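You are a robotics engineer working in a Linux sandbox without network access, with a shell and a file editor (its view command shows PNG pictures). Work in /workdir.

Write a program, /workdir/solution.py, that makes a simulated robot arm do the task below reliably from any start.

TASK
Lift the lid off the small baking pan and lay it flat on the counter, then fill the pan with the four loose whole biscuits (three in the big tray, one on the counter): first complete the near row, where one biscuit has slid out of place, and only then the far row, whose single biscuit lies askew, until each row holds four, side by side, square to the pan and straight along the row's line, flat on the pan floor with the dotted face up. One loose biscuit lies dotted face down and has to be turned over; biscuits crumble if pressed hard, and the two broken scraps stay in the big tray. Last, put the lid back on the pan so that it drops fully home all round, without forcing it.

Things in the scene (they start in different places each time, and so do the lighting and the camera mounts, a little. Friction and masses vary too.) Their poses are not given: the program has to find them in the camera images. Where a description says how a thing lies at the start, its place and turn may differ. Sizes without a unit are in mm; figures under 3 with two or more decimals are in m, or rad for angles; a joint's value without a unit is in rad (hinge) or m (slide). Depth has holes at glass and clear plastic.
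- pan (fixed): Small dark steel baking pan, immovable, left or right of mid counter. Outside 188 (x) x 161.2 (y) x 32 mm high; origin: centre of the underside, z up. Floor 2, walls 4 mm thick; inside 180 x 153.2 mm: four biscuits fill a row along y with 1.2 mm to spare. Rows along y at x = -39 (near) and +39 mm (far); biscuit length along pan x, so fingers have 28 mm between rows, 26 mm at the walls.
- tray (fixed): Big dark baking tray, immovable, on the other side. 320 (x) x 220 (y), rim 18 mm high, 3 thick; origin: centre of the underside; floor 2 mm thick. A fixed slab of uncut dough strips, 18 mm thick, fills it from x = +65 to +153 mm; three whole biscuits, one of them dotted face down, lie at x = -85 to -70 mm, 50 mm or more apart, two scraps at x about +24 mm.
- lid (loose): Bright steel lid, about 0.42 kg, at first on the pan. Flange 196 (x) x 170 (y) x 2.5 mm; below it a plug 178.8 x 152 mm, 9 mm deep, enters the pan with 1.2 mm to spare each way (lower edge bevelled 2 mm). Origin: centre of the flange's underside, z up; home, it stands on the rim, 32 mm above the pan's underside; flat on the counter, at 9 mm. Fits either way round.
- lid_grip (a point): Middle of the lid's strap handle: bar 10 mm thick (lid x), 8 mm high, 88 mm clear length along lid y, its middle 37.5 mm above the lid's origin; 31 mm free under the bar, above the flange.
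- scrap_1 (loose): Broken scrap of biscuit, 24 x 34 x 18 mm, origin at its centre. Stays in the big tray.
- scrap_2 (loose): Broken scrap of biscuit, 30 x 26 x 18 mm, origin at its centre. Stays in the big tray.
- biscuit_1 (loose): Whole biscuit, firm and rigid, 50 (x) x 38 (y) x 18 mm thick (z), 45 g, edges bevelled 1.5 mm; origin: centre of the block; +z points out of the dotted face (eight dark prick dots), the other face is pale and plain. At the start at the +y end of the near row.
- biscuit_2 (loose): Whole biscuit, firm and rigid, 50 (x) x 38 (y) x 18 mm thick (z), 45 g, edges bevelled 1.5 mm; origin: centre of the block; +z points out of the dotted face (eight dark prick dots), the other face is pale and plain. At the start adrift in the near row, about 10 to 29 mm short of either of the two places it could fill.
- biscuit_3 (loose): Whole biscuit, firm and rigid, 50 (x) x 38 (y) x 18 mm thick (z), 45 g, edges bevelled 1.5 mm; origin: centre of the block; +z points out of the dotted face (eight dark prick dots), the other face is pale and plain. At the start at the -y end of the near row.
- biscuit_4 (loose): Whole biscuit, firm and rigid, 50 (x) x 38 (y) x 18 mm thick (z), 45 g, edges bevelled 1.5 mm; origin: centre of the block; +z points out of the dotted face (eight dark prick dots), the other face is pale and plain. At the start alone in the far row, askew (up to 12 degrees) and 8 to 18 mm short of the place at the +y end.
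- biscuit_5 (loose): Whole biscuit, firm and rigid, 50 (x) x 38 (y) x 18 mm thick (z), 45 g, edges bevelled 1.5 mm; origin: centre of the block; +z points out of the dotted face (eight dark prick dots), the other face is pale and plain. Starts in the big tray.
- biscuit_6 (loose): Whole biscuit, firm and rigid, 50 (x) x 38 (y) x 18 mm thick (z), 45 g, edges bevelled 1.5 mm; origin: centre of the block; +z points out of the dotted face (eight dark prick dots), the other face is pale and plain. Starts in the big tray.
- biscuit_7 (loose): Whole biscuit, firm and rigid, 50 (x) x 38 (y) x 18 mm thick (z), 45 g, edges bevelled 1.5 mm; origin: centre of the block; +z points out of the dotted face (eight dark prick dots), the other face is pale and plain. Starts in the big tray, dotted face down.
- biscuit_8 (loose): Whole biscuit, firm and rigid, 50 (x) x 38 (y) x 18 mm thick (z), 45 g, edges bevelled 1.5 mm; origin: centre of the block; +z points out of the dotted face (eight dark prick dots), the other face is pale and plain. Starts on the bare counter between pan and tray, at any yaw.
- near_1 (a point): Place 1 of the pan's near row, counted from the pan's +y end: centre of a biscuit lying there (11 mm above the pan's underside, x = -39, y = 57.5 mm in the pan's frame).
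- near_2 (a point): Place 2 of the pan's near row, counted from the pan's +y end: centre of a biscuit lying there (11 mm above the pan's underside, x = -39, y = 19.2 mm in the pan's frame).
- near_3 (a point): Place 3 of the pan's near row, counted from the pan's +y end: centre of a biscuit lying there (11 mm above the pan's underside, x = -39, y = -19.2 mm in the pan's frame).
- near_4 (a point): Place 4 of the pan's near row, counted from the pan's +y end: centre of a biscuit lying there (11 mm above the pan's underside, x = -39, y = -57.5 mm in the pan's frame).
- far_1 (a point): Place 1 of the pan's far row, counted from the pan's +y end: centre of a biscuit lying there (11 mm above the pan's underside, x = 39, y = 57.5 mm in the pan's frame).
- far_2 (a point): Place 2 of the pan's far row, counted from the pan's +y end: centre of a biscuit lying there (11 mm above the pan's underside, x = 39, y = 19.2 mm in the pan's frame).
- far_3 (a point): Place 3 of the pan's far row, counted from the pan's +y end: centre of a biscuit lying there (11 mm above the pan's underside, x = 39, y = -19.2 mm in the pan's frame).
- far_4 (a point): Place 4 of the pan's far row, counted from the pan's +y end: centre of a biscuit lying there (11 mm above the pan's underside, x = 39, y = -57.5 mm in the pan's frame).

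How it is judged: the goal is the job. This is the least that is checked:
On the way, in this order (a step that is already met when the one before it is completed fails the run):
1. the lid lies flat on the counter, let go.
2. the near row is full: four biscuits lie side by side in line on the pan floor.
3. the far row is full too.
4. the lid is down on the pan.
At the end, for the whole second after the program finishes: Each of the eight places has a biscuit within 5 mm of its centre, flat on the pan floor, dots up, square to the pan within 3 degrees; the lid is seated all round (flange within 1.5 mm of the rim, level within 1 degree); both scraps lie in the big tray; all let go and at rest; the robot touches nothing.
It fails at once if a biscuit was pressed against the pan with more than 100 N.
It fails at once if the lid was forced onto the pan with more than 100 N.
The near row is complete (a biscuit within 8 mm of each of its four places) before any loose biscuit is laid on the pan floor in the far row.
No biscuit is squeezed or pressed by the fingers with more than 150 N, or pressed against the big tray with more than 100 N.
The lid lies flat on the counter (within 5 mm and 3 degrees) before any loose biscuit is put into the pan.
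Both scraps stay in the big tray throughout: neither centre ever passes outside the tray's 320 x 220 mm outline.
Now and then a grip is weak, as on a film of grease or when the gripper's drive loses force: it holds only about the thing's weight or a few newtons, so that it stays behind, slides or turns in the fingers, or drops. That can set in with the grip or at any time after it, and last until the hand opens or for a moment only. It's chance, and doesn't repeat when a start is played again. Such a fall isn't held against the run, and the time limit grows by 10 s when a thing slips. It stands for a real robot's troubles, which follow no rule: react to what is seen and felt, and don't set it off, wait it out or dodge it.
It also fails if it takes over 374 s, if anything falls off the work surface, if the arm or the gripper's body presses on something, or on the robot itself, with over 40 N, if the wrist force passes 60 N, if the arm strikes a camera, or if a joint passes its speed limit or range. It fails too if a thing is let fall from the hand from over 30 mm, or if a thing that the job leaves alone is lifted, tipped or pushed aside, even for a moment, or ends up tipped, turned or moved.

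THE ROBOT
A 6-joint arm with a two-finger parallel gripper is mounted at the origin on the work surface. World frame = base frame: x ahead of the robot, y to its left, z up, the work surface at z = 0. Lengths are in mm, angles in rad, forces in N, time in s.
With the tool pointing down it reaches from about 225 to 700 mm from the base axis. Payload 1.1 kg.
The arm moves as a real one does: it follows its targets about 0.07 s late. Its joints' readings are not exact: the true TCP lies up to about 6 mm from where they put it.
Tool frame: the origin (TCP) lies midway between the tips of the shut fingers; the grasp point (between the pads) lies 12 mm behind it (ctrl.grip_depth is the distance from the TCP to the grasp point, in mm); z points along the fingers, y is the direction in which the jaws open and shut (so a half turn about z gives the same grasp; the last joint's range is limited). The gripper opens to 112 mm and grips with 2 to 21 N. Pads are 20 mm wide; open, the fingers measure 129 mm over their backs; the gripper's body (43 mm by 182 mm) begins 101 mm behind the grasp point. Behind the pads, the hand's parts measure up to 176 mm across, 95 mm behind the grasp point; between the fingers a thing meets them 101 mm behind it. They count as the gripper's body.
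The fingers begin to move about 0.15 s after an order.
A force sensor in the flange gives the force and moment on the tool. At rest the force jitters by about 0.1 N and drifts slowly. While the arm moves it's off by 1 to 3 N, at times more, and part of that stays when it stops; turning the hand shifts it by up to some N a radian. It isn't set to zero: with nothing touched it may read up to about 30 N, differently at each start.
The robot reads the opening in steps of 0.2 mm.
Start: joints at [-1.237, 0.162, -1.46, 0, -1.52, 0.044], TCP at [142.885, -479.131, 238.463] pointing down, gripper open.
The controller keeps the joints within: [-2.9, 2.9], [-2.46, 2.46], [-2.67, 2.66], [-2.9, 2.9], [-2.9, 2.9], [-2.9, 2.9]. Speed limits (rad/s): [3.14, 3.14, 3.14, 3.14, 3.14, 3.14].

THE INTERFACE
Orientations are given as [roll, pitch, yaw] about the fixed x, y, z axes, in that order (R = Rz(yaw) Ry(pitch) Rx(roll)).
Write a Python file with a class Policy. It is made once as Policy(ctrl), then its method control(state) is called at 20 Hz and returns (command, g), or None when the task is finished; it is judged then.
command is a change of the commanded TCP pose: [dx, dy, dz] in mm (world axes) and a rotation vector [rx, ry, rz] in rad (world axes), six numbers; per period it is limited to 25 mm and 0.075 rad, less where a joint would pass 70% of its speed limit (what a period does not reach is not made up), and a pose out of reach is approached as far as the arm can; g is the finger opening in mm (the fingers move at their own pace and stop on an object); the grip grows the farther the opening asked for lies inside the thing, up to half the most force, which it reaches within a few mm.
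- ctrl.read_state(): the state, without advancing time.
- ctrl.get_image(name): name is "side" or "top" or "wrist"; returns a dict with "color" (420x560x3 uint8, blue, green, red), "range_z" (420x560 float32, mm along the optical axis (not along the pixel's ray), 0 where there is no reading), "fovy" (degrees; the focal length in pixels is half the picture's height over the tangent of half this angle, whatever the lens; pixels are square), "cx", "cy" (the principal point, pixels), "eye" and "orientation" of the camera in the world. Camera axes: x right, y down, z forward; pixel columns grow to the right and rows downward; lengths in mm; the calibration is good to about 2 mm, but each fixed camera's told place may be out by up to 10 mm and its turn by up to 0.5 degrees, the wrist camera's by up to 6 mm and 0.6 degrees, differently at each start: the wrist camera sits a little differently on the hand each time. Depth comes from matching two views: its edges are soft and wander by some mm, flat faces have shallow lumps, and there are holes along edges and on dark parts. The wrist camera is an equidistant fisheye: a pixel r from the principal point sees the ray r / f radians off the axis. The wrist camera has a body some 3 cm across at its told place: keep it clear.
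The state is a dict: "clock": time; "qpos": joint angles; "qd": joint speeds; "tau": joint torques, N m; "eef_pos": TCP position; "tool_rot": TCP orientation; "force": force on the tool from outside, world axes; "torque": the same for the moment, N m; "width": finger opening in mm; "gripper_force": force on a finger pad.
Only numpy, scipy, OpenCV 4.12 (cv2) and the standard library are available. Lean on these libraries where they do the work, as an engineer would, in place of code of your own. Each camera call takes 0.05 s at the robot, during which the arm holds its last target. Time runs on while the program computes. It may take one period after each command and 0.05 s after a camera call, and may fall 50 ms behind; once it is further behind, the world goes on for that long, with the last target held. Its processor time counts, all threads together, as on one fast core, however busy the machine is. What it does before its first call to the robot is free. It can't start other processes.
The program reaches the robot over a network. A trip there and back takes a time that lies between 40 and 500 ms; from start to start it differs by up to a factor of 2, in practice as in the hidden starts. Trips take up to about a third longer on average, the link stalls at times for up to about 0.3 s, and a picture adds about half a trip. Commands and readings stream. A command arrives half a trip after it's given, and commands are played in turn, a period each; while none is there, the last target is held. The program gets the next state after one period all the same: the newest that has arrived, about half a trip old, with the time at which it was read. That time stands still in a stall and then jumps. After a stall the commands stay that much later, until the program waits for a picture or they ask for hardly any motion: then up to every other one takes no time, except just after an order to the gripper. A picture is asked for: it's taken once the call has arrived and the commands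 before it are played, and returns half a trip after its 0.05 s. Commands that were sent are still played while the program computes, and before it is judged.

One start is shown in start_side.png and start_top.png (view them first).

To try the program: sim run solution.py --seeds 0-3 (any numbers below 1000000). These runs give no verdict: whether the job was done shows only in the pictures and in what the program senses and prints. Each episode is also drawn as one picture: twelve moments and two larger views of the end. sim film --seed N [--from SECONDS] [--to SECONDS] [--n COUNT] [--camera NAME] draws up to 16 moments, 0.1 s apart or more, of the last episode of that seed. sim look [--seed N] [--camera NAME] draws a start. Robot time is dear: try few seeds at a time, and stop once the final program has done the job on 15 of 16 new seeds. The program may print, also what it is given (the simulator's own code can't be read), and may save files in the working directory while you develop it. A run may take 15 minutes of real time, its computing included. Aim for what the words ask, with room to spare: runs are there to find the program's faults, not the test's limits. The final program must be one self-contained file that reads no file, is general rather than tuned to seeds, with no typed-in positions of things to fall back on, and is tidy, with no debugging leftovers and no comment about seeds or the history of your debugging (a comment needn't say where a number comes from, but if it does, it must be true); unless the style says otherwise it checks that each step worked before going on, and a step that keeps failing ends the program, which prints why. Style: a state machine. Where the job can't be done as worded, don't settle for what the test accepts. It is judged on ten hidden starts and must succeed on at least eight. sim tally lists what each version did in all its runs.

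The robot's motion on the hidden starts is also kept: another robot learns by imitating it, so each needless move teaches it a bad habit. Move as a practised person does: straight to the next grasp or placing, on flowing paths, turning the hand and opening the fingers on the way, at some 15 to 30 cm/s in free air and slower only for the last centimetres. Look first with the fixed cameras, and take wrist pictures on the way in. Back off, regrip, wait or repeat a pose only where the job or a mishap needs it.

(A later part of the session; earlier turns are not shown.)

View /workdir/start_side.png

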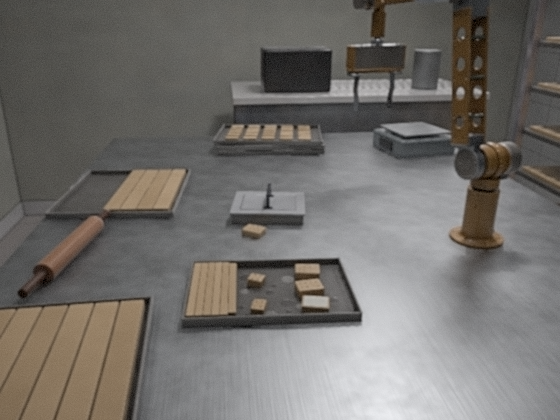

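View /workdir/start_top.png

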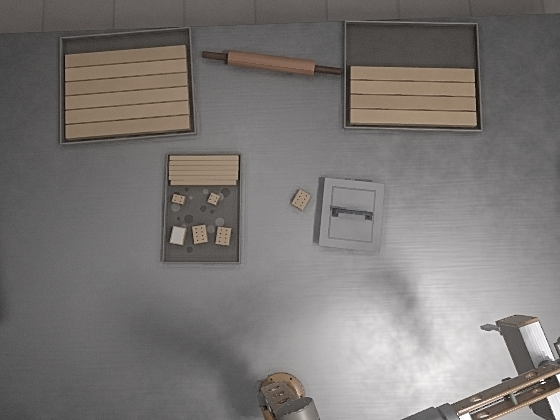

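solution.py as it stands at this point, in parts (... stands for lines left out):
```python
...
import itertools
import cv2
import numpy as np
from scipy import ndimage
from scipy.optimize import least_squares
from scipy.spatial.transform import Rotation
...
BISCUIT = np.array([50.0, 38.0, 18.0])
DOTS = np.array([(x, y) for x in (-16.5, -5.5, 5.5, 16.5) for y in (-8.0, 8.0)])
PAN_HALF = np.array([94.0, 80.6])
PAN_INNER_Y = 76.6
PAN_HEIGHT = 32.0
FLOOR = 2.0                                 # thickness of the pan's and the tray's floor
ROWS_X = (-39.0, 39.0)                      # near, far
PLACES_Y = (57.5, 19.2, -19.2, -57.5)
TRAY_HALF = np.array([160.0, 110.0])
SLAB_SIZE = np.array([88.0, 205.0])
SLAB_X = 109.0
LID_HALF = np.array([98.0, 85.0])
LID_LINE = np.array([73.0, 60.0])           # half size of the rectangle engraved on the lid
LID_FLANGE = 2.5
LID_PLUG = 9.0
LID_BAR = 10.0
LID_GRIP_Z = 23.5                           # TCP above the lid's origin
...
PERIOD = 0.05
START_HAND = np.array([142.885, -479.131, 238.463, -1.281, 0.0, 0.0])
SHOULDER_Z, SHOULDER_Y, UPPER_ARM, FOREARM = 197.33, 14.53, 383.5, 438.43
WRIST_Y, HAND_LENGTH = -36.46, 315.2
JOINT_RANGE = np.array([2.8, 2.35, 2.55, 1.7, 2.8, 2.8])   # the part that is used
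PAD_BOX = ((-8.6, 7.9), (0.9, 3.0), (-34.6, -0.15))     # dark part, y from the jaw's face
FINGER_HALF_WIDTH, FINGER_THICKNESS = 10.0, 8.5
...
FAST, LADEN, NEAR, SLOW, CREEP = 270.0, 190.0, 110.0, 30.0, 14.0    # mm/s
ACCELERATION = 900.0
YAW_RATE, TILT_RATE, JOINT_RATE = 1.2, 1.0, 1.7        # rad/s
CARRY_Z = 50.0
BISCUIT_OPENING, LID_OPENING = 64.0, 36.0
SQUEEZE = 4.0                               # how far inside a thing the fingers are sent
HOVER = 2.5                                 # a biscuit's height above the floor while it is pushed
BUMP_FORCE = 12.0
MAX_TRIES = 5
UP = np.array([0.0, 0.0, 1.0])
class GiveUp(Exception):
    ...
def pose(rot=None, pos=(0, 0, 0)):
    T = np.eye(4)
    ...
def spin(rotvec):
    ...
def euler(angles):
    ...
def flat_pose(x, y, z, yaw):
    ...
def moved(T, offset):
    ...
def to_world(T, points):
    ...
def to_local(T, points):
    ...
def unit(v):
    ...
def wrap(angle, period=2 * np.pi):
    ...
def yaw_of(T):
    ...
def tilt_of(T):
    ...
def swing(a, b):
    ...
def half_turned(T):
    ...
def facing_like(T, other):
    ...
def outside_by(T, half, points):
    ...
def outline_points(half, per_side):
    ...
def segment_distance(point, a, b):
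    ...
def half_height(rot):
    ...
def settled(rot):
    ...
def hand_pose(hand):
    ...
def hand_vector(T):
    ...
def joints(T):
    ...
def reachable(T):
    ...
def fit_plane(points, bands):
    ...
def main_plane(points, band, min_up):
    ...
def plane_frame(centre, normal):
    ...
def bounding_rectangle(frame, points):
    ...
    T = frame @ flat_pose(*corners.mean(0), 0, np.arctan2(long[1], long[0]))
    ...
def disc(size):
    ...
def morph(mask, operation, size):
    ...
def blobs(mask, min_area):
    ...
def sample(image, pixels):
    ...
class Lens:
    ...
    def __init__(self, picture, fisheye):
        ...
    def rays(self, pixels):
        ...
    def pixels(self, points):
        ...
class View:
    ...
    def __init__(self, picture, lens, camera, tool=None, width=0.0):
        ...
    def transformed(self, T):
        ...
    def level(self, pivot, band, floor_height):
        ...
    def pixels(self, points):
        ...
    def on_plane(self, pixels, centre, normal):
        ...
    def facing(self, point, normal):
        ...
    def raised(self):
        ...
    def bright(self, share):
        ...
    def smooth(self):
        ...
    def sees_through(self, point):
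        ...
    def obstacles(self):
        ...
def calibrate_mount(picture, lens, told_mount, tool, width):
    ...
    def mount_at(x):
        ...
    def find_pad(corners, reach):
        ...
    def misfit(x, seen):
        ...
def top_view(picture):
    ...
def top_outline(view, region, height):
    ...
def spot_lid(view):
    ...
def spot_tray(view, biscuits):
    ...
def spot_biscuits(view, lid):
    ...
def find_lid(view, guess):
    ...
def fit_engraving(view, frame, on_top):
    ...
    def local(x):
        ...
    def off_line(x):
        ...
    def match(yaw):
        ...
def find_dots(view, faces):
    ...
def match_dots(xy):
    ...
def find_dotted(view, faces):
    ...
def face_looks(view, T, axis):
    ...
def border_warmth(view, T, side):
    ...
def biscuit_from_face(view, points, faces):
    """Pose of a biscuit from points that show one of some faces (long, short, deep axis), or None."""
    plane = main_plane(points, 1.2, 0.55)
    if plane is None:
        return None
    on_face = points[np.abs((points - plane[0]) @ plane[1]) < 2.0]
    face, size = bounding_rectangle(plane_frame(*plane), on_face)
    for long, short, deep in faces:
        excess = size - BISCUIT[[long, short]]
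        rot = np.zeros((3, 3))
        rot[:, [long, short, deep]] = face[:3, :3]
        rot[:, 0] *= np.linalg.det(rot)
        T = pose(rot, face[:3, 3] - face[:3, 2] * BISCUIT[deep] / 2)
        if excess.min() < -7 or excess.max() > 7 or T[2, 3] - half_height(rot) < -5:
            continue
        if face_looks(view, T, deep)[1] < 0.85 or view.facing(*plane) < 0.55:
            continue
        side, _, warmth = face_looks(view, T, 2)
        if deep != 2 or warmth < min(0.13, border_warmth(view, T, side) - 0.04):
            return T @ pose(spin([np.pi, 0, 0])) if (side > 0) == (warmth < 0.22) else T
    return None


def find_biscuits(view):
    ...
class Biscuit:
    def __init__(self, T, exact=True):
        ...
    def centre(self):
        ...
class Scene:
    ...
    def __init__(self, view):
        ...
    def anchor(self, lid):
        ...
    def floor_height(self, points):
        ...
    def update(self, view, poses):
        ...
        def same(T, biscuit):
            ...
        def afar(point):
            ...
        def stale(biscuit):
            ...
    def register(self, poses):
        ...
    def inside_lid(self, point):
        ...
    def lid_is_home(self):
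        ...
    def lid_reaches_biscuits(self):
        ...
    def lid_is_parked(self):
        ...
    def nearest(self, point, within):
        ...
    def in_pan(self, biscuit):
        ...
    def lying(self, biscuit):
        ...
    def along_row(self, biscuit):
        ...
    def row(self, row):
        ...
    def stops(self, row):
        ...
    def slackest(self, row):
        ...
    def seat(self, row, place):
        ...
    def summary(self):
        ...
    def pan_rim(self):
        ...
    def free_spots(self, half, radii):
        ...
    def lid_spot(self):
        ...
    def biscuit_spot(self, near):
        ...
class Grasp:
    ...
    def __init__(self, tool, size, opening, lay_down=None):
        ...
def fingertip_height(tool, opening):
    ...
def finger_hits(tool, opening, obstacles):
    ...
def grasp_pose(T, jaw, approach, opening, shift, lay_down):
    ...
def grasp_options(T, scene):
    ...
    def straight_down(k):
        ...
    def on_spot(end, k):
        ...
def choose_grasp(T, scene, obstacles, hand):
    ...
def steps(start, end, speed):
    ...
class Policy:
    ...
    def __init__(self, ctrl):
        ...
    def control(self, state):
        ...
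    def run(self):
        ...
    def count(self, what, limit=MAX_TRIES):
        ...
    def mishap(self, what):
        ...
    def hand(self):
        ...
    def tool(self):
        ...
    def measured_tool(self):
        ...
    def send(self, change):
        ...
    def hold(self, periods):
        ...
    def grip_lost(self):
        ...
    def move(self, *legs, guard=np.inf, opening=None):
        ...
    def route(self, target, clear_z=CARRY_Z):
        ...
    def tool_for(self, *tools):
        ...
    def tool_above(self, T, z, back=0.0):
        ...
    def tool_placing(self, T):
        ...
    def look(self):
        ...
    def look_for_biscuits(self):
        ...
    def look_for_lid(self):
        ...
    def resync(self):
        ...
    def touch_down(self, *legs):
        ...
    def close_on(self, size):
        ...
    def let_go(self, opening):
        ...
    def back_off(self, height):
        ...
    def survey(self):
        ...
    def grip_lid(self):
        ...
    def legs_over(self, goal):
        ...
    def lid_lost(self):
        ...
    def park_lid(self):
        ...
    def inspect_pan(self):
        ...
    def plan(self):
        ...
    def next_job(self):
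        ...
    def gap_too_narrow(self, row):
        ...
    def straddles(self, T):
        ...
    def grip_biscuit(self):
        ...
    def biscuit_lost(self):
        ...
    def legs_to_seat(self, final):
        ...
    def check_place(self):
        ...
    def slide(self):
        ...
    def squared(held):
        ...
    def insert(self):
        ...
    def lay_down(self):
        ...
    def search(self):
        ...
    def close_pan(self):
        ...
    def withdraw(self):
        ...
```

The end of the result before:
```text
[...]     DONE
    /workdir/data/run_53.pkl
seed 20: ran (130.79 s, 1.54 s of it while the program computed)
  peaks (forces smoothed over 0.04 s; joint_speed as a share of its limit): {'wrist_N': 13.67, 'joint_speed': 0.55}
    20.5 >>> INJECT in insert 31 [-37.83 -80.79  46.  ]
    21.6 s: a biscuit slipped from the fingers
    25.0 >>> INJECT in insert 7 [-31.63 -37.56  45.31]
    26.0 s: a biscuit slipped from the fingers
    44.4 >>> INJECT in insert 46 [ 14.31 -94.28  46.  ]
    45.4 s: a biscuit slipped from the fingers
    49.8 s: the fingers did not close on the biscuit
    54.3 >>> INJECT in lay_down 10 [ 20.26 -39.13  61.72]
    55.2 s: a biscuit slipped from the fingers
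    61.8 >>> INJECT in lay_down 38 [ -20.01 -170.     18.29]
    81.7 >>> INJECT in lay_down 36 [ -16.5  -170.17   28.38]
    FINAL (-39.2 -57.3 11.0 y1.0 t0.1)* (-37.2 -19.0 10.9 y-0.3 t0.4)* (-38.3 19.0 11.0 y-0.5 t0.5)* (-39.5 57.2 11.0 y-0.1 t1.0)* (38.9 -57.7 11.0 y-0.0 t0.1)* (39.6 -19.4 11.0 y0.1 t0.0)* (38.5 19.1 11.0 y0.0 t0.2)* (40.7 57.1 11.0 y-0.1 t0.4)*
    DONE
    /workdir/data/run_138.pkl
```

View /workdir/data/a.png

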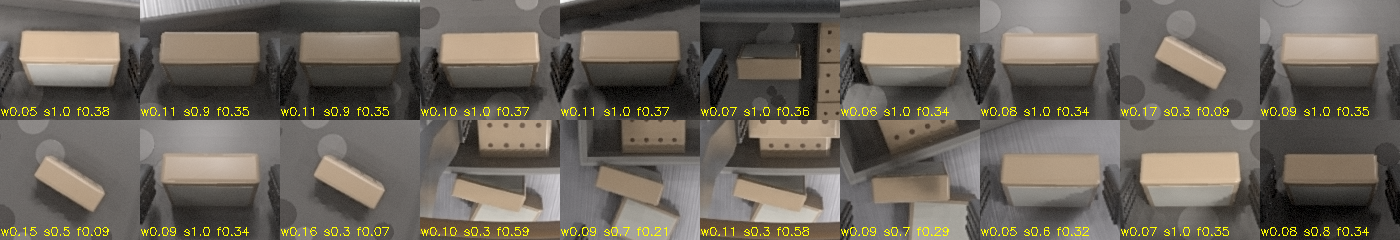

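```bash
cd /workdir; sed -i 's/(side > 0) == (warmth < 0.22)/(side > 0) == (warmth < 0.14)/' solution.py; sed -n '1,/^# -* the scene/p' solution.py | sed -n '1,75p;225,700p'
```

```bash
cd /workdir; sed -n '/^# -* the scene/,/^class Policy/p' solution.py; python3 - <<'E'
import ast,re
s=open('/workdir/solution.py').read();t=ast.parse(s)
names={n.name for n in ast.walk(t) if isinstance(n,(ast.FunctionDef,ast.ClassDef))}|{n.id for n in ast.walk(t) if isinstance(n,ast.Name) and isinstance(n.ctx,ast.Store)}|{n.attr for n in ast.walk(t) if isinstance(n,ast.Attribute) and isinstance(n.ctx,ast.Store)}
print([n for n in names if len(re.findall(r'\b'+n+r'\b',s))<2])
E
```

```text
"""Take the lid off the baking pan, fill the pan with biscuits, put the lid back.

The top camera gives the layout. The wrist camera, calibrated on the finger pads, measures
each thing on the way in and again in the hand. A state machine (class Policy) picks each
next step from what was last seen, so a slipped or dropped thing is simply fetched again.

Lengths are in mm, angles in rad, forces in N. A pose is a 4x4 matrix. Heights count from
the counter as the wrist camera last saw it.
"""
import itertools

import cv2
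import numpy as np
from scipy import ndimage
from scipy.optimize import least_squares
from scipy.spatial.transform import Rotation

cv2.setNumThreads(1)

# The things
BISCUIT = np.array([50.0, 38.0, 18.0])
DOTS = np.array([(x, y) for x in (-16.5, -5.5, 5.5, 16.5) for y in (-8.0, 8.0)])
PAN_HALF = np.array([94.0, 80.6])
PAN_INNER_Y = 76.6
PAN_HEIGHT = 32.0
FLOOR = 2.0                                 # thickness of the pan's and the tray's floor
ROWS_X = (-39.0, 39.0)                      # near, far
PLACES_Y = (57.5, 19.2, -19.2, -57.5)
TRAY_HALF = np.array([160.0, 110.0])
SLAB_SIZE = np.array([88.0, 205.0])
SLAB_X = 109.0
LID_HALF = np.array([98.0, 85.0])
LID_LINE = np.array([73.0, 60.0])           # half size of the rectangle engraved on the lid
LID_FLANGE = 2.5
LID_PLUG = 9.0
LID_BAR = 10.0
LID_GRIP_Z = 23.5                           # TCP above the lid's origin

# The robot
PERIOD = 0.05
START_HAND = np.array([142.885, -479.131, 238.463, -1.281, 0.0, 0.0])
SHOULDER_Z, SHOULDER_Y, UPPER_ARM, FOREARM = 197.33, 14.53, 383.5, 438.43
WRIST_Y, HAND_LENGTH = -36.46, 315.2
JOINT_RANGE = np.array([2.8, 2.35, 2.55, 1.7, 2.8, 2.8])   # the part that is used
PAD_BOX = ((-8.6, 7.9), (0.9, 3.0), (-34.6, -0.15))     # dark part, y from the jaw's face
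FINGER_HALF_WIDTH, FINGER_THICKNESS = 10.0, 8.5

# The motion
FAST, LADEN, NEAR, SLOW, CREEP = 270.0, 190.0, 110.0, 30.0, 14.0    # mm/s
ACCELERATION = 900.0
YAW_RATE, TILT_RATE, JOINT_RATE = 1.2, 1.0, 1.7        # rad/s
CARRY_Z = 50.0
BISCUIT_OPENING, LID_OPENING = 64.0, 36.0
SQUEEZE = 4.0                               # how far inside a thing the fingers are sent
HOVER = 2.5                                 # a biscuit's height above the floor while it is pushed
BUMP_FORCE = 12.0
MAX_TRIES = 5
UP = np.array([0.0, 0.0, 1.0])


class GiveUp(Exception):
    """A step keeps failing."""


# ---------------------------------------------------------------- geometry

def pose(rot=None, pos=(0, 0, 0)):
    T = np.eye(4)
    T[:3, :3] = np.eye(3) if rot is None else rot
    T[:3, 3] = pos
    return T


def spin(rotvec):
    return Rotation.from_rotvec(rotvec).as_matrix()
    centre, normal = fit_plane(points[np.abs((points - a[best]) @ normals[best]) < band], (band, band))
    return (centre, normal) if normal[2] > min_up else None


def plane_frame(centre, normal):
    return pose(spin(swing(UP, normal)), centre)


def bounding_rectangle(frame, points):
    """Pose (x along the long side) and size of the tightest rectangle in a frame's xy plane."""
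    corners = cv2.boxPoints(cv2.minAreaRect(to_local(frame, points)[:, :2].astype(np.float32)))
    short, long = sorted((corners[1] - corners[0], corners[2] - corners[1]), key=np.linalg.norm)
    T = frame @ flat_pose(*corners.mean(0), 0, np.arctan2(long[1], long[0]))
    return T, np.linalg.norm([long, short], axis=1)


# ---------------------------------------------------------------- pictures

def disc(size):
    return cv2.getStructuringElement(cv2.MORPH_ELLIPSE, (size, size))


def morph(mask, operation, size):
    return cv2.morphologyEx(mask.astype(np.uint8), operation, disc(size)) > 0


def blobs(mask, min_area):
    """Row and column indices of each connected region of a mask."""
    count, labels, stats, _ = cv2.connectedComponentsWithStats(mask.astype(np.uint8), connectivity=4)
    for i in range(1, count):
        x, y, w, h, area = stats[i]
        if area >= min_area:
            rows, cols = np.nonzero(labels[y:y + h, x:x + w] == i)
            yield rows + y, cols + x


def sample(image, pixels):
    return ndimage.map_coordinates(image, np.moveaxis(pixels, -1, 0)[::-1], order=1)


class Lens:
    """A pinhole or equidistant fisheye camera model."""

    def __init__(self, picture, fisheye):
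        rows, cols = picture["range_z"].shape
        self.focal = rows / 2 / np.tan(np.radians(picture["fovy"]) / 2)
        self.centre = np.array([picture["cx"], picture["cy"]])
        self.fisheye = fisheye
        self.all_rays = self.rays(np.dstack(np.meshgrid(range(cols), range(rows)))).astype(np.float32)

    def rays(self, pixels):
        xy = (pixels - self.centre) / self.focal
        if self.fisheye:
            angle = np.linalg.norm(xy, axis=-1, keepdims=True) + 1e-9
            xy = xy * np.tan(angle) / angle
        return np.concatenate([xy, np.ones_like(xy[..., :1])], -1)

    def pixels(self, points):
        radius = np.linalg.norm(points[..., :2], axis=-1, keepdims=True) + 1e-9
        spread = np.arctan2(radius, points[..., 2:]) / radius if self.fisheye else 1 / points[..., 2:]
        return self.centre + self.focal * spread * points[..., :2]


class View:
    """A picture with the world point of each pixel. Only a wrist view has a tool pose."""

    def __init__(self, picture, lens, camera, tool=None, width=0.0):
        self.lens, self.camera, self.tool, self.width = lens, camera, tool, width
        self.depth = cv2.medianBlur(picture["range_z"], 5)
        self.local = lens.all_rays * self.depth[..., None]
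        self.points = self.transformed(camera)
        self.valid = self.depth > 0
        colour = cv2.GaussianBlur(picture["color"].astype(np.float32), (0, 0), 0.7)
        self.red = np.ascontiguousarray(colour[..., 2])
        self.warmth = (self.red - colour[..., 0]) / (self.red + 5)
        self.tan = self.warmth > 0.2
        if tool is not None:
            x, y, z = cv2.split(self.transformed(np.linalg.inv(tool) @ camera))
            fingers = (np.abs(x) < 16) & (np.abs(np.abs(y) - width / 2 - 13) < 12) & (z < -1)
            self.hand = fingers | (self.valid & (self.depth < 115))
            self.valid &= ~self.hand
            self.by_fingers = (np.abs(x) < 18) & (np.abs(np.abs(y) - width / 2 - 10) < 17) & (z < 6)

    def transformed(self, T):
        return cv2.transform(self.local, T[:3].astype(np.float32))

    def level(self, pivot, band, floor_height):
        """Turn the view about a pivot and lower it so that the counter is z = 0.

        floor_height gives the expected height at points (NaN where it is in doubt).
        Returns how far the view was lowered.
        """
        points = self.points[::5, ::5][self.valid[::5, ::5]].astype(float)
        points[:, 2] -= floor_height(points)
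        reach = 350 if self.tool is not None else 700
        points = points[(np.abs(points[:, 2]) < band) & (np.linalg.norm((points - pivot)[:, :2], axis=1) < reach)]
        if len(points) < 300:
            return 0.0
        centre, normal = fit_plane(points, (band / 2, band / 4, band / 6))
        rot = spin(swing(normal, UP))
        drop = (rot @ (centre - pivot) + pivot)[2]
        fix = pose(rot, pivot - rot @ pivot - drop * UP)
        self.camera = fix @ self.camera
        self.tool = None if self.tool is None else fix @ self.tool
        self.points = self.transformed(self.camera)
        return drop

    def pixels(self, points):
        return self.lens.pixels(to_local(self.camera, points))

    def on_plane(self, pixels, centre, normal):
        rays = self.lens.rays(pixels) @ self.camera[:3, :3].T
        eye = self.camera[:3, 3]
        return eye + rays * ((centre - eye) @ normal / (rays @ normal))[..., None]

    def facing(self, point, normal):
        return unit(self.camera[:3, 3] - point) @ normal

    def raised(self):
        """Pixels on things that stand above the counter and the floors."""
        return self.valid & (self.points[..., 2] > 7)

    def bright(self, share):
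        """Pixels that are at least a share as bright as the tan things in the picture."""
        tan = self.red[::2, ::2][(self.tan & self.raised())[::2, ::2]]
        return self.red > share * (np.median(tan) if len(tan) > 100 else 130)

    def smooth(self):
        """Pixels away from the blurred steps in the depth."""
        return cv2.morphologyEx(self.depth, cv2.MORPH_GRADIENT, disc(3)) < 6

    def sees_through(self, point):
        """Whether the picture shows empty space at a point."""
        u, v = np.round(self.pixels(point)).astype(int)
        patch = self.depth[max(v - 4, 0):max(v + 5, 0), max(u - 4, 0):max(u + 5, 0)]
        return patch.size == 81 and np.percentile(patch, 10) > to_local(self.camera, point)[2] + 2

    def obstacles(self):
        """Points on whatever stands above the floors, without the blur round the hand."""
        keep = self.raised() & self.smooth() & ~self.by_fingers & ~morph(self.hand, cv2.MORPH_DILATE, 13)
        return self.points[::3, ::3][keep[::3, ::3]].astype(float)


def calibrate_mount(picture, lens, told_mount, tool, width):
    """The wrist camera's pose on the hand, from the two dark pads and the counter's slope."""
    shade = np.log(cv2.GaussianBlur(picture["color"].astype(np.float32).mean(2), (0, 0), 0.6) + 10)
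    box = np.array(list(itertools.product(*PAD_BOX))) + [0, width / 2, 0]
    pads = (box, box * [1, -1, 1])
    view = View(picture, lens, tool @ told_mount, tool, width)
    view.level(tool[:3, 3], 12, lambda points: 0.0)
    up_in_camera = view.camera[2, :3]

    def mount_at(x):
        return pose(told_mount[:3, :3] @ spin(x[3:]), told_mount[:3, 3] + x[:3])

    def find_pad(corners, reach):
        hull = cv2.convexHull(corners.astype(np.float32))[:, 0]
        outline, outward = [], []
        for a, b in zip(hull, np.roll(hull, -1, 0)):
            along = unit(b - a)
            for s in np.arange(0.5, np.linalg.norm(b - a)):
                outline.append(a + s * along)
                outward.append((along[1], -along[0]))
        shift = np.zeros(2)
        for step, n in ((1.0, reach), (0.2, 4)):
            shifts = shift + step * np.mgrid[-n:n + 1, -n:n + 1].reshape(2, -1).T
            at = shifts[:, None] + outline
            contrast = np.tanh(2 * (sample(shade, at + outward) - sample(shade, at - outward))).mean(1)
            shift = shifts[contrast.argmax()]
        if contrast.max() < 0.25:
            raise GiveUp("the wrist camera does not show the finger pads")
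        return corners.mean(0) + shift

    def misfit(x, seen):
        mount = mount_at(x)
        pixels = np.array([lens.pixels(to_local(mount, pad)).mean(0) for pad in pads])
        slope = ((tool @ mount)[:3, :3] @ up_in_camera)[:2]
        return np.r_[(pixels - seen).ravel() / 0.4, slope / 0.004, x[:3] / 4, x[3:] / 0.008]

    x = np.zeros(6)
    for reach in (17, 2):
        seen = [find_pad(lens.pixels(to_local(mount_at(x), pad)), reach) for pad in pads]
        x = least_squares(misfit, x, args=(seen,), x_scale=[1, 1, 1, 0.005, 0.005, 0.005]).x
    return mount_at(x)


def top_view(picture):
    view = View(picture, Lens(picture, False), pose(euler(picture["orientation"]), picture["eye"]))
    view.level(view.camera[:3, 3], 30, lambda points: 0.0)
    weight = cv2.GaussianBlur(view.valid.astype(np.float32), (0, 0), 1.0)
    view.height = cv2.GaussianBlur(view.points[..., 2] * view.valid, (0, 0), 1.0) / (weight + 1e-6)
    return view


def top_outline(view, region, height):
    points = view.on_plane(np.column_stack(region[::-1]), height * UP, UP)
    return bounding_rectangle(pose(None, height * UP), points)


def spot_lid(view):
    """Rough pose of the lid on the pan in the top view, x pointing away from the robot."""
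    for region in blobs(morph((view.height > 19) & (view.height < 90) & ~view.tan, cv2.MORPH_OPEN, 5), 1500):
        T, size = top_outline(view, region, PAN_HEIGHT + LID_FLANGE)
        if np.abs(size - 2 * LID_HALF).max() < 28 and abs(np.median(view.height[region]) - 34) < 8:
            return moved(facing_like(T, np.eye(4)), -LID_FLANGE * UP)
    return None


def spot_tray(view, biscuits):
    """Rough pose of the big tray in the top view, from its slab of dough."""
    for region in blobs(morph(view.tan & (view.height > 8), cv2.MORPH_CLOSE, 3), 1000):
        T, size = top_outline(view, region, 20.0)
        if np.abs(size[::-1] - SLAB_SIZE).max() < 25:
            options = [T @ flat_pose(0, 0, -20, side * np.pi / 2) @ pose(None, (-SLAB_X, 0, 0)) for side in (1, -1)]
            return max(options, key=lambda tray: sum(outside_by(tray, TRAY_HALF, b[:3, 3]) < 0 for b in biscuits))
    return None


def spot_biscuits(view, lid):
    """Rough poses of whole biscuits in the top view; their volume tells them from scraps."""
    raised = (view.height > 7) & ~morph(view.height > 70, cv2.MORPH_DILATE, 9)
    raised &= view.tan | (outside_by(lid, LID_HALF, view.points) > 12)
    found = []
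    for region in blobs(morph(raised & (view.tan | view.bright(0.8)), cv2.MORPH_OPEN, 3), 60):
        height = np.percentile(view.height[region], 80)
        points = view.on_plane(np.column_stack(region[::-1]), height * UP, UP).astype(np.float32)
        pixel_area = (np.median(view.depth[region]) / view.lens.focal) ** 2
        share = len(points) * pixel_area * height / BISCUIT.prod()
        if 0.75 < share < 4.2:
            stop = (cv2.TERM_CRITERIA_MAX_ITER, 20, 0)
            _, labels, centres = cv2.kmeans(points, max(1, round(share / 1.15)), None, stop, 3, cv2.KMEANS_PP_CENTERS)
            for i, (x, y, _) in enumerate(centres):
                face_down = view.tan[region][labels.ravel() == i].mean() < 0.3
                if 200 < np.hypot(x, y) < 700:
                    length = np.linalg.eigh(np.cov(points[labels.ravel() == i, :2].T))[1][:, 1]
                    rot = euler([np.pi * face_down, 0, np.arctan2(length[1], length[0])])
                    found.append(pose(rot, (x, y, height / 2)))
    return found


def find_lid(view, guess):
    """The lid's pose in a wrist view, from its top plane and its engraved rectangle, or None."""
    points = view.points[::3, ::3][view.valid[::3, ::3] & ~view.tan[::3, ::3]].astype(float)
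    points = points[(points[:, 2] > 7) & (outside_by(guess, LID_HALF, points) < 70)]
    plane = main_plane(points, 1.5, 0.75) if len(points) > 500 else None
    if plane is None:
        return None
    centre, normal = plane
    on_top = view.raised() & (np.abs(view.points @ normal.astype(np.float32) - centre @ normal) < 2.5)
    on_top = morph(on_top, cv2.MORPH_OPEN, 9)
    regions = list(blobs(on_top, 3000))
    if not regions:
        return None
    rows, cols = (np.concatenate(index) for index in zip(*regions))
    outline, size = bounding_rectangle(plane_frame(*plane), view.points[rows[::3], cols[::3]])
    origin = guess[:3, 3] - normal * ((guess[:3, 3] - centre) @ normal)
    frames = [facing_like(outline, guess), pose(spin(swing(guess[:3, 2], normal)) @ guess[:3, :3], origin)]
    if np.abs(size - 2 * LID_HALF).max() > 14:
        frames.reverse()
    fits = (fit_engraving(view, frame, on_top) for frame in frames)
    return next((lid for lid in fits if lid is not None), None)


def fit_engraving(view, frame, on_top):
    """The lid's pose from its engraved rectangle, sought round a frame on its top, or None."""
    margin = 40
    half = np.round(LID_LINE).astype(int) + 10
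    grid = np.dstack(np.meshgrid(*(np.arange(-h - margin, h + margin + 1.0) for h in half)))
    pixels = view.pixels(to_world(frame, np.dstack([grid, 0 * grid[..., 0]]))).astype(np.float32)
    flat = cv2.remap(view.red, pixels, None, cv2.INTER_LINEAR)
    usable = morph(cv2.remap(on_top.astype(np.uint8), pixels, None, cv2.INTER_NEAREST), cv2.MORPH_ERODE, 5)
    groove = np.clip(cv2.morphologyEx(flat, cv2.MORPH_BLACKHAT, disc(9)) / (flat + 5) - 0.04, 0, 0.1) * usable
    xy, weight = grid[groove > 0], groove[groove > 0]

    def local(x):
        return (xy - x[:2]) @ spin(UP * x[2])[:2, :2]

    def off_line(x):
        return (np.abs(local(x)) - LID_LINE).max(1)

    def match(yaw):
        template = np.zeros(2 * half[::-1] + 1, np.float32)
        corners = cv2.boxPoints((half.tolist(), (2 * LID_LINE).tolist(), np.degrees(yaw)))
        cv2.polylines(template, [np.round(corners).astype(np.int32)], True, 1.0, 3)
        _, score, _, at = cv2.minMaxLoc(cv2.matchTemplate(groove.astype(np.float32), template, cv2.TM_CCORR))
        return score, at[0] - margin, at[1] - margin, yaw

    x = np.array(max(match(yaw) for yaw in np.radians(np.arange(-6, 7, 2)))[1:])
    for band in (5.0, 3.5):
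        close = np.abs(off_line(x)) < band
        xy, weight = xy[close], weight[close]
        if len(xy) < 500:
            return None
        x = least_squares(lambda x: off_line(x) * np.sqrt(weight), x, x_scale=[1, 1, 0.01]).x
    on_sides = np.concatenate([(side * local(x) > LID_LINE - 3).sum(0) for side in (1, -1)])
    return frame @ flat_pose(x[0], x[1], -LID_FLANGE, x[2]) if (on_sides > 90).sum() >= 3 else None


def find_dots(view, faces):
    """Pixel centres of the dark prick dots within a mask of faces."""
    bright = cv2.morphologyEx(view.red, cv2.MORPH_CLOSE, disc(13))
    darkness = (1 - view.red / (bright + 1)) * morph(morph(faces, cv2.MORPH_CLOSE, 9), cv2.MORPH_ERODE, 3)
    darkness *= view.valid
    dots = []
    for threshold in (0.2, 0.11):           # the second finds dots that glare has made faint
        for rows, cols in blobs(darkness > threshold, 5):
            weight = darkness[rows, cols] - 0.75 * threshold
            dot = np.array([cols, rows]) @ weight / weight.sum()
            if len(rows) < 110 and (np.abs(np.reshape(dots, (-1, 2)) - dot).max(1) > 4).all():
                spread = np.linalg.eigvalsh(np.cov(rows, cols)) + 0.1
                if spread[1] < 5 * spread[0]:
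                    dots.append(dot)
    return np.array(dots).reshape(-1, 2)


def match_dots(xy):
    """Lay the dot pattern on points in a plane: (x, y, yaw, which points fit), or None."""
    z = xy @ [1, 1j]
    model = DOTS @ [1, 1j]
    i, j = np.nonzero(np.triu(np.abs(np.abs(z[:, None] - z) - 11) < 1.5))
    if not len(i):
        return None
    turn = np.repeat(np.exp(1j * np.angle(z[j] - z[i])), 6)
    origin = np.repeat(z[i], 6) - turn * np.tile(model[:6], len(i))
    gaps = np.abs((origin[:, None] + turn[:, None] * model)[:, :, None] - z)
    gaps = gaps[np.clip(3 - gaps.min(2), 0, 1).sum(1).argmax()]
    found = gaps.min(1) < 2.8
    if found.sum() < 6 or np.ptp(DOTS[found, 0]) < 30:
        return None
    used = gaps.argmin(1)[found]
    a, b = model[found], z[used]
    turn = np.exp(1j * np.angle(np.vdot(a - a.mean(), b - b.mean())))
    origin = b.mean() - turn * a.mean()
    if np.abs(origin + turn * a - b).mean() > 0.9:
        return None
    return origin.real, origin.imag, np.angle(turn), used


def find_dotted(view, faces):
    """Poses of the biscuits that show their dotted face within a mask of faces."""
    pixels = find_dots(view, faces)
    points = view.points[tuple(np.round(pixels[:, ::-1]).astype(int).T)].astype(float)
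    surface = view.points[::2, ::2][faces[::2, ::2]].astype(float)
    free = points[:, 2] > 5
    found = []
    for first in range(len(points)):
        distance = np.linalg.norm(points - points[first], axis=1)
        if not free[first] or (free & (distance < 21)).sum() < 4:
            continue
        around = surface[np.linalg.norm(surface - points[free & (distance < 18)].mean(0), axis=1) < 12]
        if len(around) < 20:
            continue
        plane = fit_plane(around, (1.5,))
        for _ in range(2):
            offset = points - plane[0]
            near = np.flatnonzero(free & (np.linalg.norm(offset, axis=1) < 42) & (np.abs(offset @ plane[1]) < 4))
            frame = plane_frame(*plane)
            fit = match_dots(to_local(frame, view.on_plane(pixels[near], *plane))[:, :2])
            if fit is None:
                break
            face = frame @ flat_pose(fit[0], fit[1], 0, fit[2])
            on_face = surface[(np.abs(to_local(face, surface)) < (20, 14, 4)).all(1)]
            plane = fit_plane(on_face, (1.5,)) if len(on_face) > 20 else plane
        if fit is not None and view.facing(*plane) > 0.5:
            free[near[fit[3]]] = False
            found.append(face @ pose(None, (0, 0, -BISCUIT[2] / 2)))
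    return found


def face_looks(view, T, axis):
    """Of a biscuit's face across an axis, on the camera's side: its side, the share seen, its warmth."""
    side = np.sign(view.facing(T[:3, 3], T[:3, axis]))
    spans = [[side / 2] if k == axis else np.linspace(-0.3, 0.3, 6) for k in range(3)]
    points = to_world(T, np.array(list(itertools.product(*spans))) * BISCUIT)
    pixels = view.pixels(points)
    seen = np.abs(sample(view.depth, pixels) - to_local(view.camera, points)[:, 2]) < 4
    return side, seen.mean(), np.median(sample(view.warmth, pixels))


def border_warmth(view, T, side):
    """Warmth of colour along the border of a biscuit's large face, which is tan round the pale one."""
    points = np.column_stack([outline_points(BISCUIT[:2] / 2 - 1.7, 12), np.full(48, side * BISCUIT[2] / 2)])
    return np.percentile(sample(view.warmth, view.pixels(to_world(T, points))), 40)


def biscuit_from_face(view, points, faces):
    """Pose of a biscuit from points that show one of some faces (long, short, deep axis), or None."""
    plane = main_plane(points, 1.2, 0.55)
    if plane is None:
        return None
    on_face = points[np.abs((points - plane[0]) @ plane[1]) < 2.0]
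    face, size = bounding_rectangle(plane_frame(*plane), on_face)
    for long, short, deep in faces:
        excess = size - BISCUIT[[long, short]]
        rot = np.zeros((3, 3))
        rot[:, [long, short, deep]] = face[:3, :3]
        rot[:, 0] *= np.linalg.det(rot)
        T = pose(rot, face[:3, 3] - face[:3, 2] * BISCUIT[deep] / 2)
        if excess.min() < -7 or excess.max() > 7 or T[2, 3] - half_height(rot) < -5:
            continue
        if face_looks(view, T, deep)[1] < 0.85 or view.facing(*plane) < 0.55:
            continue
        side, _, warmth = face_looks(view, T, 2)
        if deep != 2 or warmth < min(0.13, border_warmth(view, T, side) - 0.04):
            return T @ pose(spin([np.pi, 0, 0])) if (side > 0) == (warmth < 0.14) else T
    return None


def find_biscuits(view):
    """Poses of the whole biscuits in a wrist view; z points out of the dotted face."""
    raised = view.raised()
    faces = raised & (view.tan | view.bright(0.8))      # glare washes out the tan
    found = find_dotted(view, faces)
    pale = morph(raised & ~view.tan & view.bright(0.45) & view.smooth(), cv2.MORPH_OPEN, 11)
    back, sides = [(0, 1, 2)], [(0, 2, 1), (1, 2, 0)]
    searches = ((morph(pale, cv2.MORPH_DILATE, 15), back), (faces & (view.warmth > 0.1), sides), (view.tan, sides))
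    for mask, shown in searches:
        for region in blobs(mask & raised, 500):
            points = view.points[region][::2].astype(float)
            for T in found:
                points = points[(np.abs(to_local(T, points)) > BISCUIT / 2 + 4).any(1)]
            T = biscuit_from_face(view, points, shown) if 200 < len(points) < 8000 else None
            if T is not None and all(np.linalg.norm(T[:3, 3] - other[:3, 3]) > 16 for other in found):
                found.append(T)
    return found


# ---------------------------------------------------------------- the scene
```

```text
# ---------------------------------------------------------------- the scene

class Biscuit:
    def __init__(self, T, exact=True):
        self.T, self.exact = T, exact

    @property
    def centre(self):
        return self.T[:3, 3]


class Scene:
    """Where things were last seen."""

    def __init__(self, view):
        self.lid = spot_lid(view)
        if self.lid is None:
            raise GiveUp("the top camera does not show the lid on the pan")
        poses = spot_biscuits(view, self.lid)
        self.tray = spot_tray(view, poses)
        if self.tray is None:
            raise GiveUp("the top camera does not show the big tray")
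        self.pan = flat_pose(*self.lid[:2, 3], 0, yaw_of(self.lid))
        self.biscuits = [Biscuit(T, exact=False) for T in poses]
        self.lid_home = None
        self.top_error = np.zeros(3)
        self.bare = view.points[::2, ::2][(view.valid & (np.abs(view.height) < 7))[::2, ::2]].astype(float)

    def anchor(self, lid):
        """Take the pan's pose from a close view of its lid; shift the top camera's findings along."""
        shift = np.r_[lid[:2, 3] - self.pan[:2, 3], 0]
        self.pan = flat_pose(*lid[:2, 3], 0, yaw_of(facing_like(lid, self.pan)))
        self.lid_home = moved(self.pan, PAN_HEIGHT * UP)
        self.top_error = shift
        self.tray = moved(self.tray, shift)
        self.bare += shift
        for biscuit in self.biscuits:
            if not biscuit.exact:
                biscuit.T = moved(biscuit.T, shift)

    def floor_height(self, points):
        in_tray = outside_by(self.tray, TRAY_HALF, points)
        doubtful = (np.abs(in_tray) < 20) | (outside_by(self.pan, PAN_HALF, points) < 20)
        return np.where(doubtful, np.nan, FLOOR * (in_tray < 0))

    def update(self, view, poses):
        """Put what a wrist view shows in place of what was remembered, unless it is seen from afar."""
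        def same(T, biscuit):
            return np.linalg.norm(T[:3, 3] - biscuit.centre) < (17 if biscuit.exact else 27)

        def afar(point):
            return np.linalg.norm((point - view.tool[:3, 3])[:2]) > 150

        def stale(biscuit):
            gone = not afar(biscuit.centre) and view.sees_through(biscuit.centre + 5 * UP)
            return gone or any(same(T, biscuit) for T in poses)

        poses = [T for T in poses if not self.inside_lid(T[:3, 3])
                 and not (afar(T[:3, 3]) and any(b.exact and same(T, b) for b in self.biscuits))]
        self.register(poses)
        for T, biscuit in itertools.product(poses, self.biscuits):
            if biscuit.exact and same(T, biscuit) and abs(T[2, 2]) < 0.5 and T[:3, 2] @ biscuit.T[:3, 2] < -0.7:
                T[:3, 1:3] *= -1            # an upright face is hard to read: keep what was known
        self.biscuits = [b for b in self.biscuits if not stale(b)] + [Biscuit(T) for T in poses]

    def register(self, poses):
        """Shift the pan onto the placed biscuits in a view: the arm's readings err a little each time."""
        errors, count = [], 0
        for T, x, (place, y) in itertools.product(poses, ROWS_X, enumerate(PLACES_Y)):
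            error = (T[:3, 3] - to_world(self.lid_home, np.array([x, y, 0])))[:2]
            if np.linalg.norm(error) < 3.5 and T[2, 3] < 13:
                errors += [error] * (2 if place in (0, 3) else 1)       # those at a wall count double
                count += 1
        if count >= 2:
            shift = np.r_[self.lid_home[:2, 3] + np.median(errors, 0) - self.pan[:2, 3], 0]
            self.pan = moved(self.pan, shift)
            for biscuit in filter(self.in_pan, self.biscuits):
                biscuit.T = moved(biscuit.T, shift)

    def inside_lid(self, point):
        return outside_by(self.lid, LID_HALF, point) < 0 and to_local(self.lid, point)[2] < LID_FLANGE

    def lid_is_home(self):
        lid = np.linalg.inv(self.lid_home) @ self.lid
        return np.hypot(*lid[:2, 3]) < 4 and abs(lid[2, 3]) < 1.2 and tilt_of(lid) < np.radians(0.9)

    def lid_reaches_biscuits(self):
        """Whether the lid lies so askew that it dips into the pan as far as the biscuits."""
        edges = ((LID_HALF, 0.0), (PAN_HALF - 4.6, -LID_PLUG))
        points = np.vstack([np.column_stack([outline_points(half, 20), np.full(80, z)]) for half, z in edges])
        points = to_world(self.lid, points)
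        return bool((points[outside_by(self.pan, PAN_HALF, points) < -4, 2] < FLOOR + BISCUIT[2] + 1).any())

    def lid_is_parked(self):
        clear = outside_by(self.pan, PAN_HALF, self.lid[:3, 3]) > LID_HALF[1]
        return clear and abs(self.lid[2, 3] - LID_PLUG) < 2 and tilt_of(self.lid) < np.radians(1.5)

    def nearest(self, point, within):
        close = [b for b in self.biscuits if b.exact and np.linalg.norm(b.centre - point) < within]
        return min(close, key=lambda b: np.linalg.norm(b.centre - point), default=None)

    def in_pan(self, biscuit):
        return outside_by(self.pan, PAN_HALF, biscuit.centre) < 12

    def lying(self, biscuit):
        """(row, x off the row's line, y, yaw) of a biscuit lying dots up in a row, else None."""
        T = np.linalg.inv(self.pan) @ biscuit.T
        row = int(T[0, 3] > 0)
        x, yaw = T[0, 3] - ROWS_X[row], wrap(yaw_of(T), np.pi)
        flat = tilt_of(T) < np.radians(4.5) and T[2, 3] < FLOOR + BISCUIT[2] / 2 + 1.8
        if biscuit.exact and flat and abs(x) < 14 and abs(T[1, 3]) < PAN_INNER_Y and abs(yaw) < 0.45:
            return row, x, T[1, 3], yaw
        return None

    def along_row(self, biscuit):
        return to_local(self.pan, biscuit.centre)[1]

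    def row(self, row):
        """The biscuit in each filled place of a row, and the row's other biscuits.

        A place only counts as filled if the row is unbroken from there to an end wall.
        """
        filled, adrift = {}, []
        for biscuit in self.biscuits:
            lying = self.lying(biscuit)
            if lying and lying[0] == row:
                _, x, y, yaw = lying
                place = int(np.abs(np.subtract(PLACES_Y, y)).argmin())
                if abs(x) < 2.5 and abs(y - PLACES_Y[place]) < 2.5 and abs(yaw) < np.radians(2):
                    filled[place] = biscuit
                else:
                    adrift.append(biscuit)
        empty = [place for place in range(4) if place not in filled]
        adrift += [filled.pop(place) for place in list(filled) if empty and empty[0] < place < empty[-1]]
        return filled, adrift

    def stops(self, row):
        """The y of a row's placed biscuits by place, with the end walls as places -1 and 4."""
        wall = PAN_INNER_Y + BISCUIT[1] / 2
        return {-1: wall, 4: -wall} | {place: self.along_row(b) for place, b in self.row(row)[0].items()}

    def slackest(self, row):
        """For a row of three: the place whose biscuit is least snug, and whether it narrows the gap."""
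        y = self.stops(row)
        gap, = set(range(4)) - set(y)
        slack = {p: abs(y[p] - y[p - 1 if p < gap else p + 1]) - BISCUIT[1] for p in range(4) if p != gap}
        place = max(slack, key=slack.get)
        return place, slack[place] > 1.3 or y[gap - 1] - y[gap + 1] - 2 * BISCUIT[1] < -0.5

    def seat(self, row, place):
        """The poses in which a biscuit enters a place and in which it is let go.

        The last of a row goes in midway between its neighbours. The others go in with some
        room and are then pushed snugly towards the end wall on whose side the row is unbroken.
        """
        y = self.stops(row)
        y.pop(place, None)
        if len(y) == 5:
            entry = final = (y[place - 1] + y[place + 1]) / 2
        else:
            side, between = (1, place) if all(p in y for p in range(place)) else (-1, 3 - place)
            snug = side * (PAN_INNER_Y - BISCUIT[1] * (between + 0.5))
            entry, final = snug - side * 3.0, snug + side * 1.2
        return [self.pan @ pose(None, (ROWS_X[row], at, FLOOR + BISCUIT[2] / 2)) for at in (entry, final)]

    def summary(self):
        """The worst errors of the placed biscuits and of the lid, as last seen."""
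        errors = [(np.hypot(x, y - PLACES_Y[place]), abs(np.degrees(yaw)))
                  for row in (0, 1) for place, biscuit in self.row(row)[0].items()
                  for _, x, y, yaw in [self.lying(biscuit)]]
        off, askew = np.max(errors, axis=0)
        return (f"{len(errors)} biscuits lie within {off:.1f} mm and {askew:.1f} deg of their places; the lid is "
                f"{self.lid[2, 3] - PAN_HEIGHT:.1f} mm above the rim, tilted {np.degrees(tilt_of(self.lid)):.1f} deg.")

    def pan_rim(self):
        """Points along the pan's rim, which is too dark for reliable depth."""
        rim = np.vstack([outline_points(PAN_HALF - inset, 80) for inset in (0.5, 3.5)])
        return to_world(self.pan, np.column_stack([rim, np.full(len(rim), PAN_HEIGHT)]))

    def free_spots(self, half, radii):
        """Counter points where a rectangle square to the pan has room, nearest to the pan first."""
        cell, n = 10.0, 90
        grid = to_world(self.pan, np.dstack([*(cell * np.mgrid[-n:n + 1, -n:n + 1]), np.zeros((2 * n + 1,) * 2)]))
        index = np.round(to_local(self.pan, self.bare)[:, :2] / cell).astype(int) + n
        free = np.zeros(grid.shape[:2], bool)
        free[tuple(index[(np.abs(index - n) <= n).all(1)].T)] = True
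        free = ndimage.binary_closing(free)
        free &= outside_by(self.tray, TRAY_HALF, grid) > 8
        free &= (outside_by(self.pan, LID_HALF, grid) > 0) & (outside_by(self.lid, LID_HALF, grid) > 0)
        for biscuit in self.biscuits:
            free &= np.linalg.norm((grid - biscuit.centre)[..., :2], axis=-1) > 34
        free = ndimage.minimum_filter(free, 2 * np.round(np.asarray(half) / cell).astype(int) + 1)
        radius = np.linalg.norm(grid, axis=-1)
        spots = grid[free & (radius > radii[0]) & (radius < radii[1])]
        return spots[np.argsort(np.linalg.norm(spots - self.pan[:3, 3], axis=1))]

    def lid_spot(self):
        """A pose for the lid on the counter, near the pan and off the way to the tray."""
        spots = self.free_spots(LID_HALF + 25, (290, 620))
        spots = spots[segment_distance(spots, self.pan[:3, 3], self.tray[:3, 3]) > 150]
        if not len(spots):
            raise GiveUp("there is no room on the counter for the lid")
        return pose(self.pan[:3, :3], spots[0] + LID_PLUG * UP)

    def biscuit_spot(self, near):
        """A point on the counter with room to lay a biscuit down and turn it over."""
        spots = self.free_spots((60, 70), (400, 560))
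        if not len(spots):
            spots = self.free_spots((50, 50), (330, 620))
        if not len(spots):
            raise GiveUp("there is no room on the counter to lay a biscuit down")
        return spots[np.linalg.norm(spots - near, axis=1).argmin()]


# ---------------------------------------------------------------- grasps

class Grasp:
    """A tool pose on a biscuit, and the pose to lay it down in if it can't go to the pan yet."""

    def __init__(self, tool, size, opening, lay_down=None):
        self.tool, self.size, self.opening, self.lay_down = tool, size, opening, lay_down
        self.careful = False                # little room or an unsure hold: go in and down slowly


def fingertip_height(tool, opening):
    spread = np.array([FINGER_HALF_WIDTH, opening / 2 + FINGER_THICKNESS])
    return tool[2, 3] - np.abs(tool[2, :2]) @ spread


def finger_hits(tool, opening, obstacles):
    """How many obstacle points, taken as solid below, are in the way of the open fingers."""
    hits = np.zeros(len(obstacles), bool)
    for depth in range(0, 36, 5):
        points = obstacles - depth * UP
        x, y, z = to_local(tool, points).T
        outward = np.abs(y) - opening / 2
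        thickness = FINGER_THICKNESS + np.clip(-z - 33, 0, 10)
        hits |= (np.abs(x) < FINGER_HALF_WIDTH + 1) & (outward > -1) & (outward < thickness + 1) & (z < 1)
    return hits.sum()


def grasp_pose(T, jaw, approach, opening, shift, lay_down):
    """Tool pose on a biscuit, as deep as the surface under it allows, now and when laid down."""
    rot = np.column_stack([np.cross(jaw, approach), jaw, approach])
    for depth in np.arange(5.0, -12.0, -0.5):
        tool = pose(rot, T[:3, 3] + depth * approach + shift * rot[:, 0])
        ends = [T] if lay_down is None else [T, lay_down]
        if all(fingertip_height(end @ np.linalg.inv(T) @ tool, opening) > end[2, 3] - half_height(end) + 2.2
               for end in ends):
            break
    return tool


def grasp_options(T, scene):
    """Ways to take a biscuit, best kind first: lists of (jaw axis, approach, pose to lay it down in)."""
    rot, centre = T[:3, :3], T[:3, 3]
    rest = settled(rot)
    level_axes = [k for k in range(3) if abs(rot[2, k]) < 0.65]

    def straight_down(k):
        return -unit(UP - rot[:, k] * rot[2, k])

    def on_spot(end, k):
        spot = scene.biscuit_spot(centre)
        turn = wrap(np.arctan2(spot[1], spot[0]) - np.arctan2(end[1, k], end[0, k]), np.pi)
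        return pose(spin(UP * turn) @ end, spot + half_height(end) * UP)

    if rest[2, 2] > 0.5:
        if 0 in level_axes:
            yield [(0, -rot[:, 2] if tilt_of(T) > 0.08 else -UP, None)]
            if abs(rot[2, 1]) < 0.33:
                yield [(0, straight_down(0), None)]
    else:
        k = 0 if abs(rest[2, 0]) < 0.5 else 1
        turns = [(-spin(rest[:, k] * angle / -2) @ UP, spin(rest[:, k] * angle) @ rest)
                 for angle in (np.pi / 2, -np.pi / 2)]
        turns = [(rot @ rest.T @ approach, end) for approach, end in turns if end[2, 2] > rest[2, 2] + 0.5]
        support = centre[2] - half_height(rest)
        if support < FLOOR + 2.5 and np.abs(rot[2]).max() > 0.99 and outside_by(scene.pan, PAN_HALF, centre) > 0:
            floor = FLOOR * (outside_by(scene.tray, TRAY_HALF, centre) < 0)
            yield [(k, approach, pose(end, (*centre[:2], floor + half_height(end)))) for approach, end in turns]
        yield [(k, approach, on_spot(end, k)) for approach, end in turns]
    for k in level_axes:
        if abs(rest[2, k]) < 0.5:
            yield [(k, straight_down(k), on_spot(rest, 0 if abs(rest[2, 0]) < 0.5 else 1))]


def choose_grasp(T, scene, obstacles, hand):
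    """The best grasp with room for the fingers, or else the one with least in its way."""
    obstacles = obstacles[np.linalg.norm(obstacles - T[:3, 3], axis=1) < 90]
    obstacles = obstacles[(np.abs(to_local(T, obstacles)) > BISCUIT / 2 + 3.5).any(1)]
    fallback = (np.inf, None)
    for options in grasp_options(T, scene):
        for margin, shift in ((14, 0), (8, 0), (8, 6), (8, -6)):
            choices = []
            for (k, approach, lay_down), sign in itertools.product(options, (1, -1)):
                opening = BISCUIT[k] + margin
                jaw = unit(sign * (T[:3, k] - approach * (approach @ T[:3, k])))
                tool = grasp_pose(T, jaw, approach, opening, shift, lay_down)
                ends = [tool] if lay_down is None else [tool, lay_down @ np.linalg.inv(T) @ tool]
                if not all(reachable(end) for end in ends):
                    continue
                hits = sum(finger_hits(end, opening, obstacles) for end in ends)
                if lay_down is not None:
                    hits += (np.abs(to_local(lay_down, obstacles)) < BISCUIT / 2 + 3).all(1).sum()
                camera_below = ends[-1][2, 0] < -0.3
                cost = abs(hand_vector(tool)[3] - hand[3]) + camera_below
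                choices.append((hits if hits > 3 else 0, cost, Grasp(tool, BISCUIT[k], opening, lay_down)))
            if choices:
                hits, _, grasp = min(choices, key=lambda choice: choice[:2])
                grasp.careful = hits > 0 or margin < 14
                if hits == 0:
                    return grasp
                if hits < fallback[0]:
                    fallback = (hits, grasp)
    return fallback[1]


def steps(start, end, speed):
    """Increments, one per period, of a smooth move from one hand vector to another."""
    change = end - start
    distance = np.linalg.norm(change[:3])
    turning = max(abs(change[3]) / YAW_RATE, np.linalg.norm(change[4:]) / TILT_RATE)
    cruise = max(distance / speed, np.sqrt(distance / ACCELERATION), turning, np.sqrt(turning / 3))
    if turning > 0.2:
        path = [joints(hand_pose(hand)) for hand in np.linspace(start, end, 7)]
        rates = [6 * np.abs(wrap(b - a)).max() for a, b in itertools.pairwise(path) if a is not None and b is not None]
        cruise = max(cruise, max(rates, default=0) / JOINT_RATE)
    n = max(1, int(np.ceil(cruise / PERIOD)))
    ramp = min(n, 9 if speed > NEAR or turning > 0.2 else 4)
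    profile = np.convolve(np.convolve(np.ones(n), np.ones(ramp)), [1, 1])
    return np.outer(profile / profile.sum(), change)


# ---------------------------------------------------------------- the state machine

class Policy:
['control']
```

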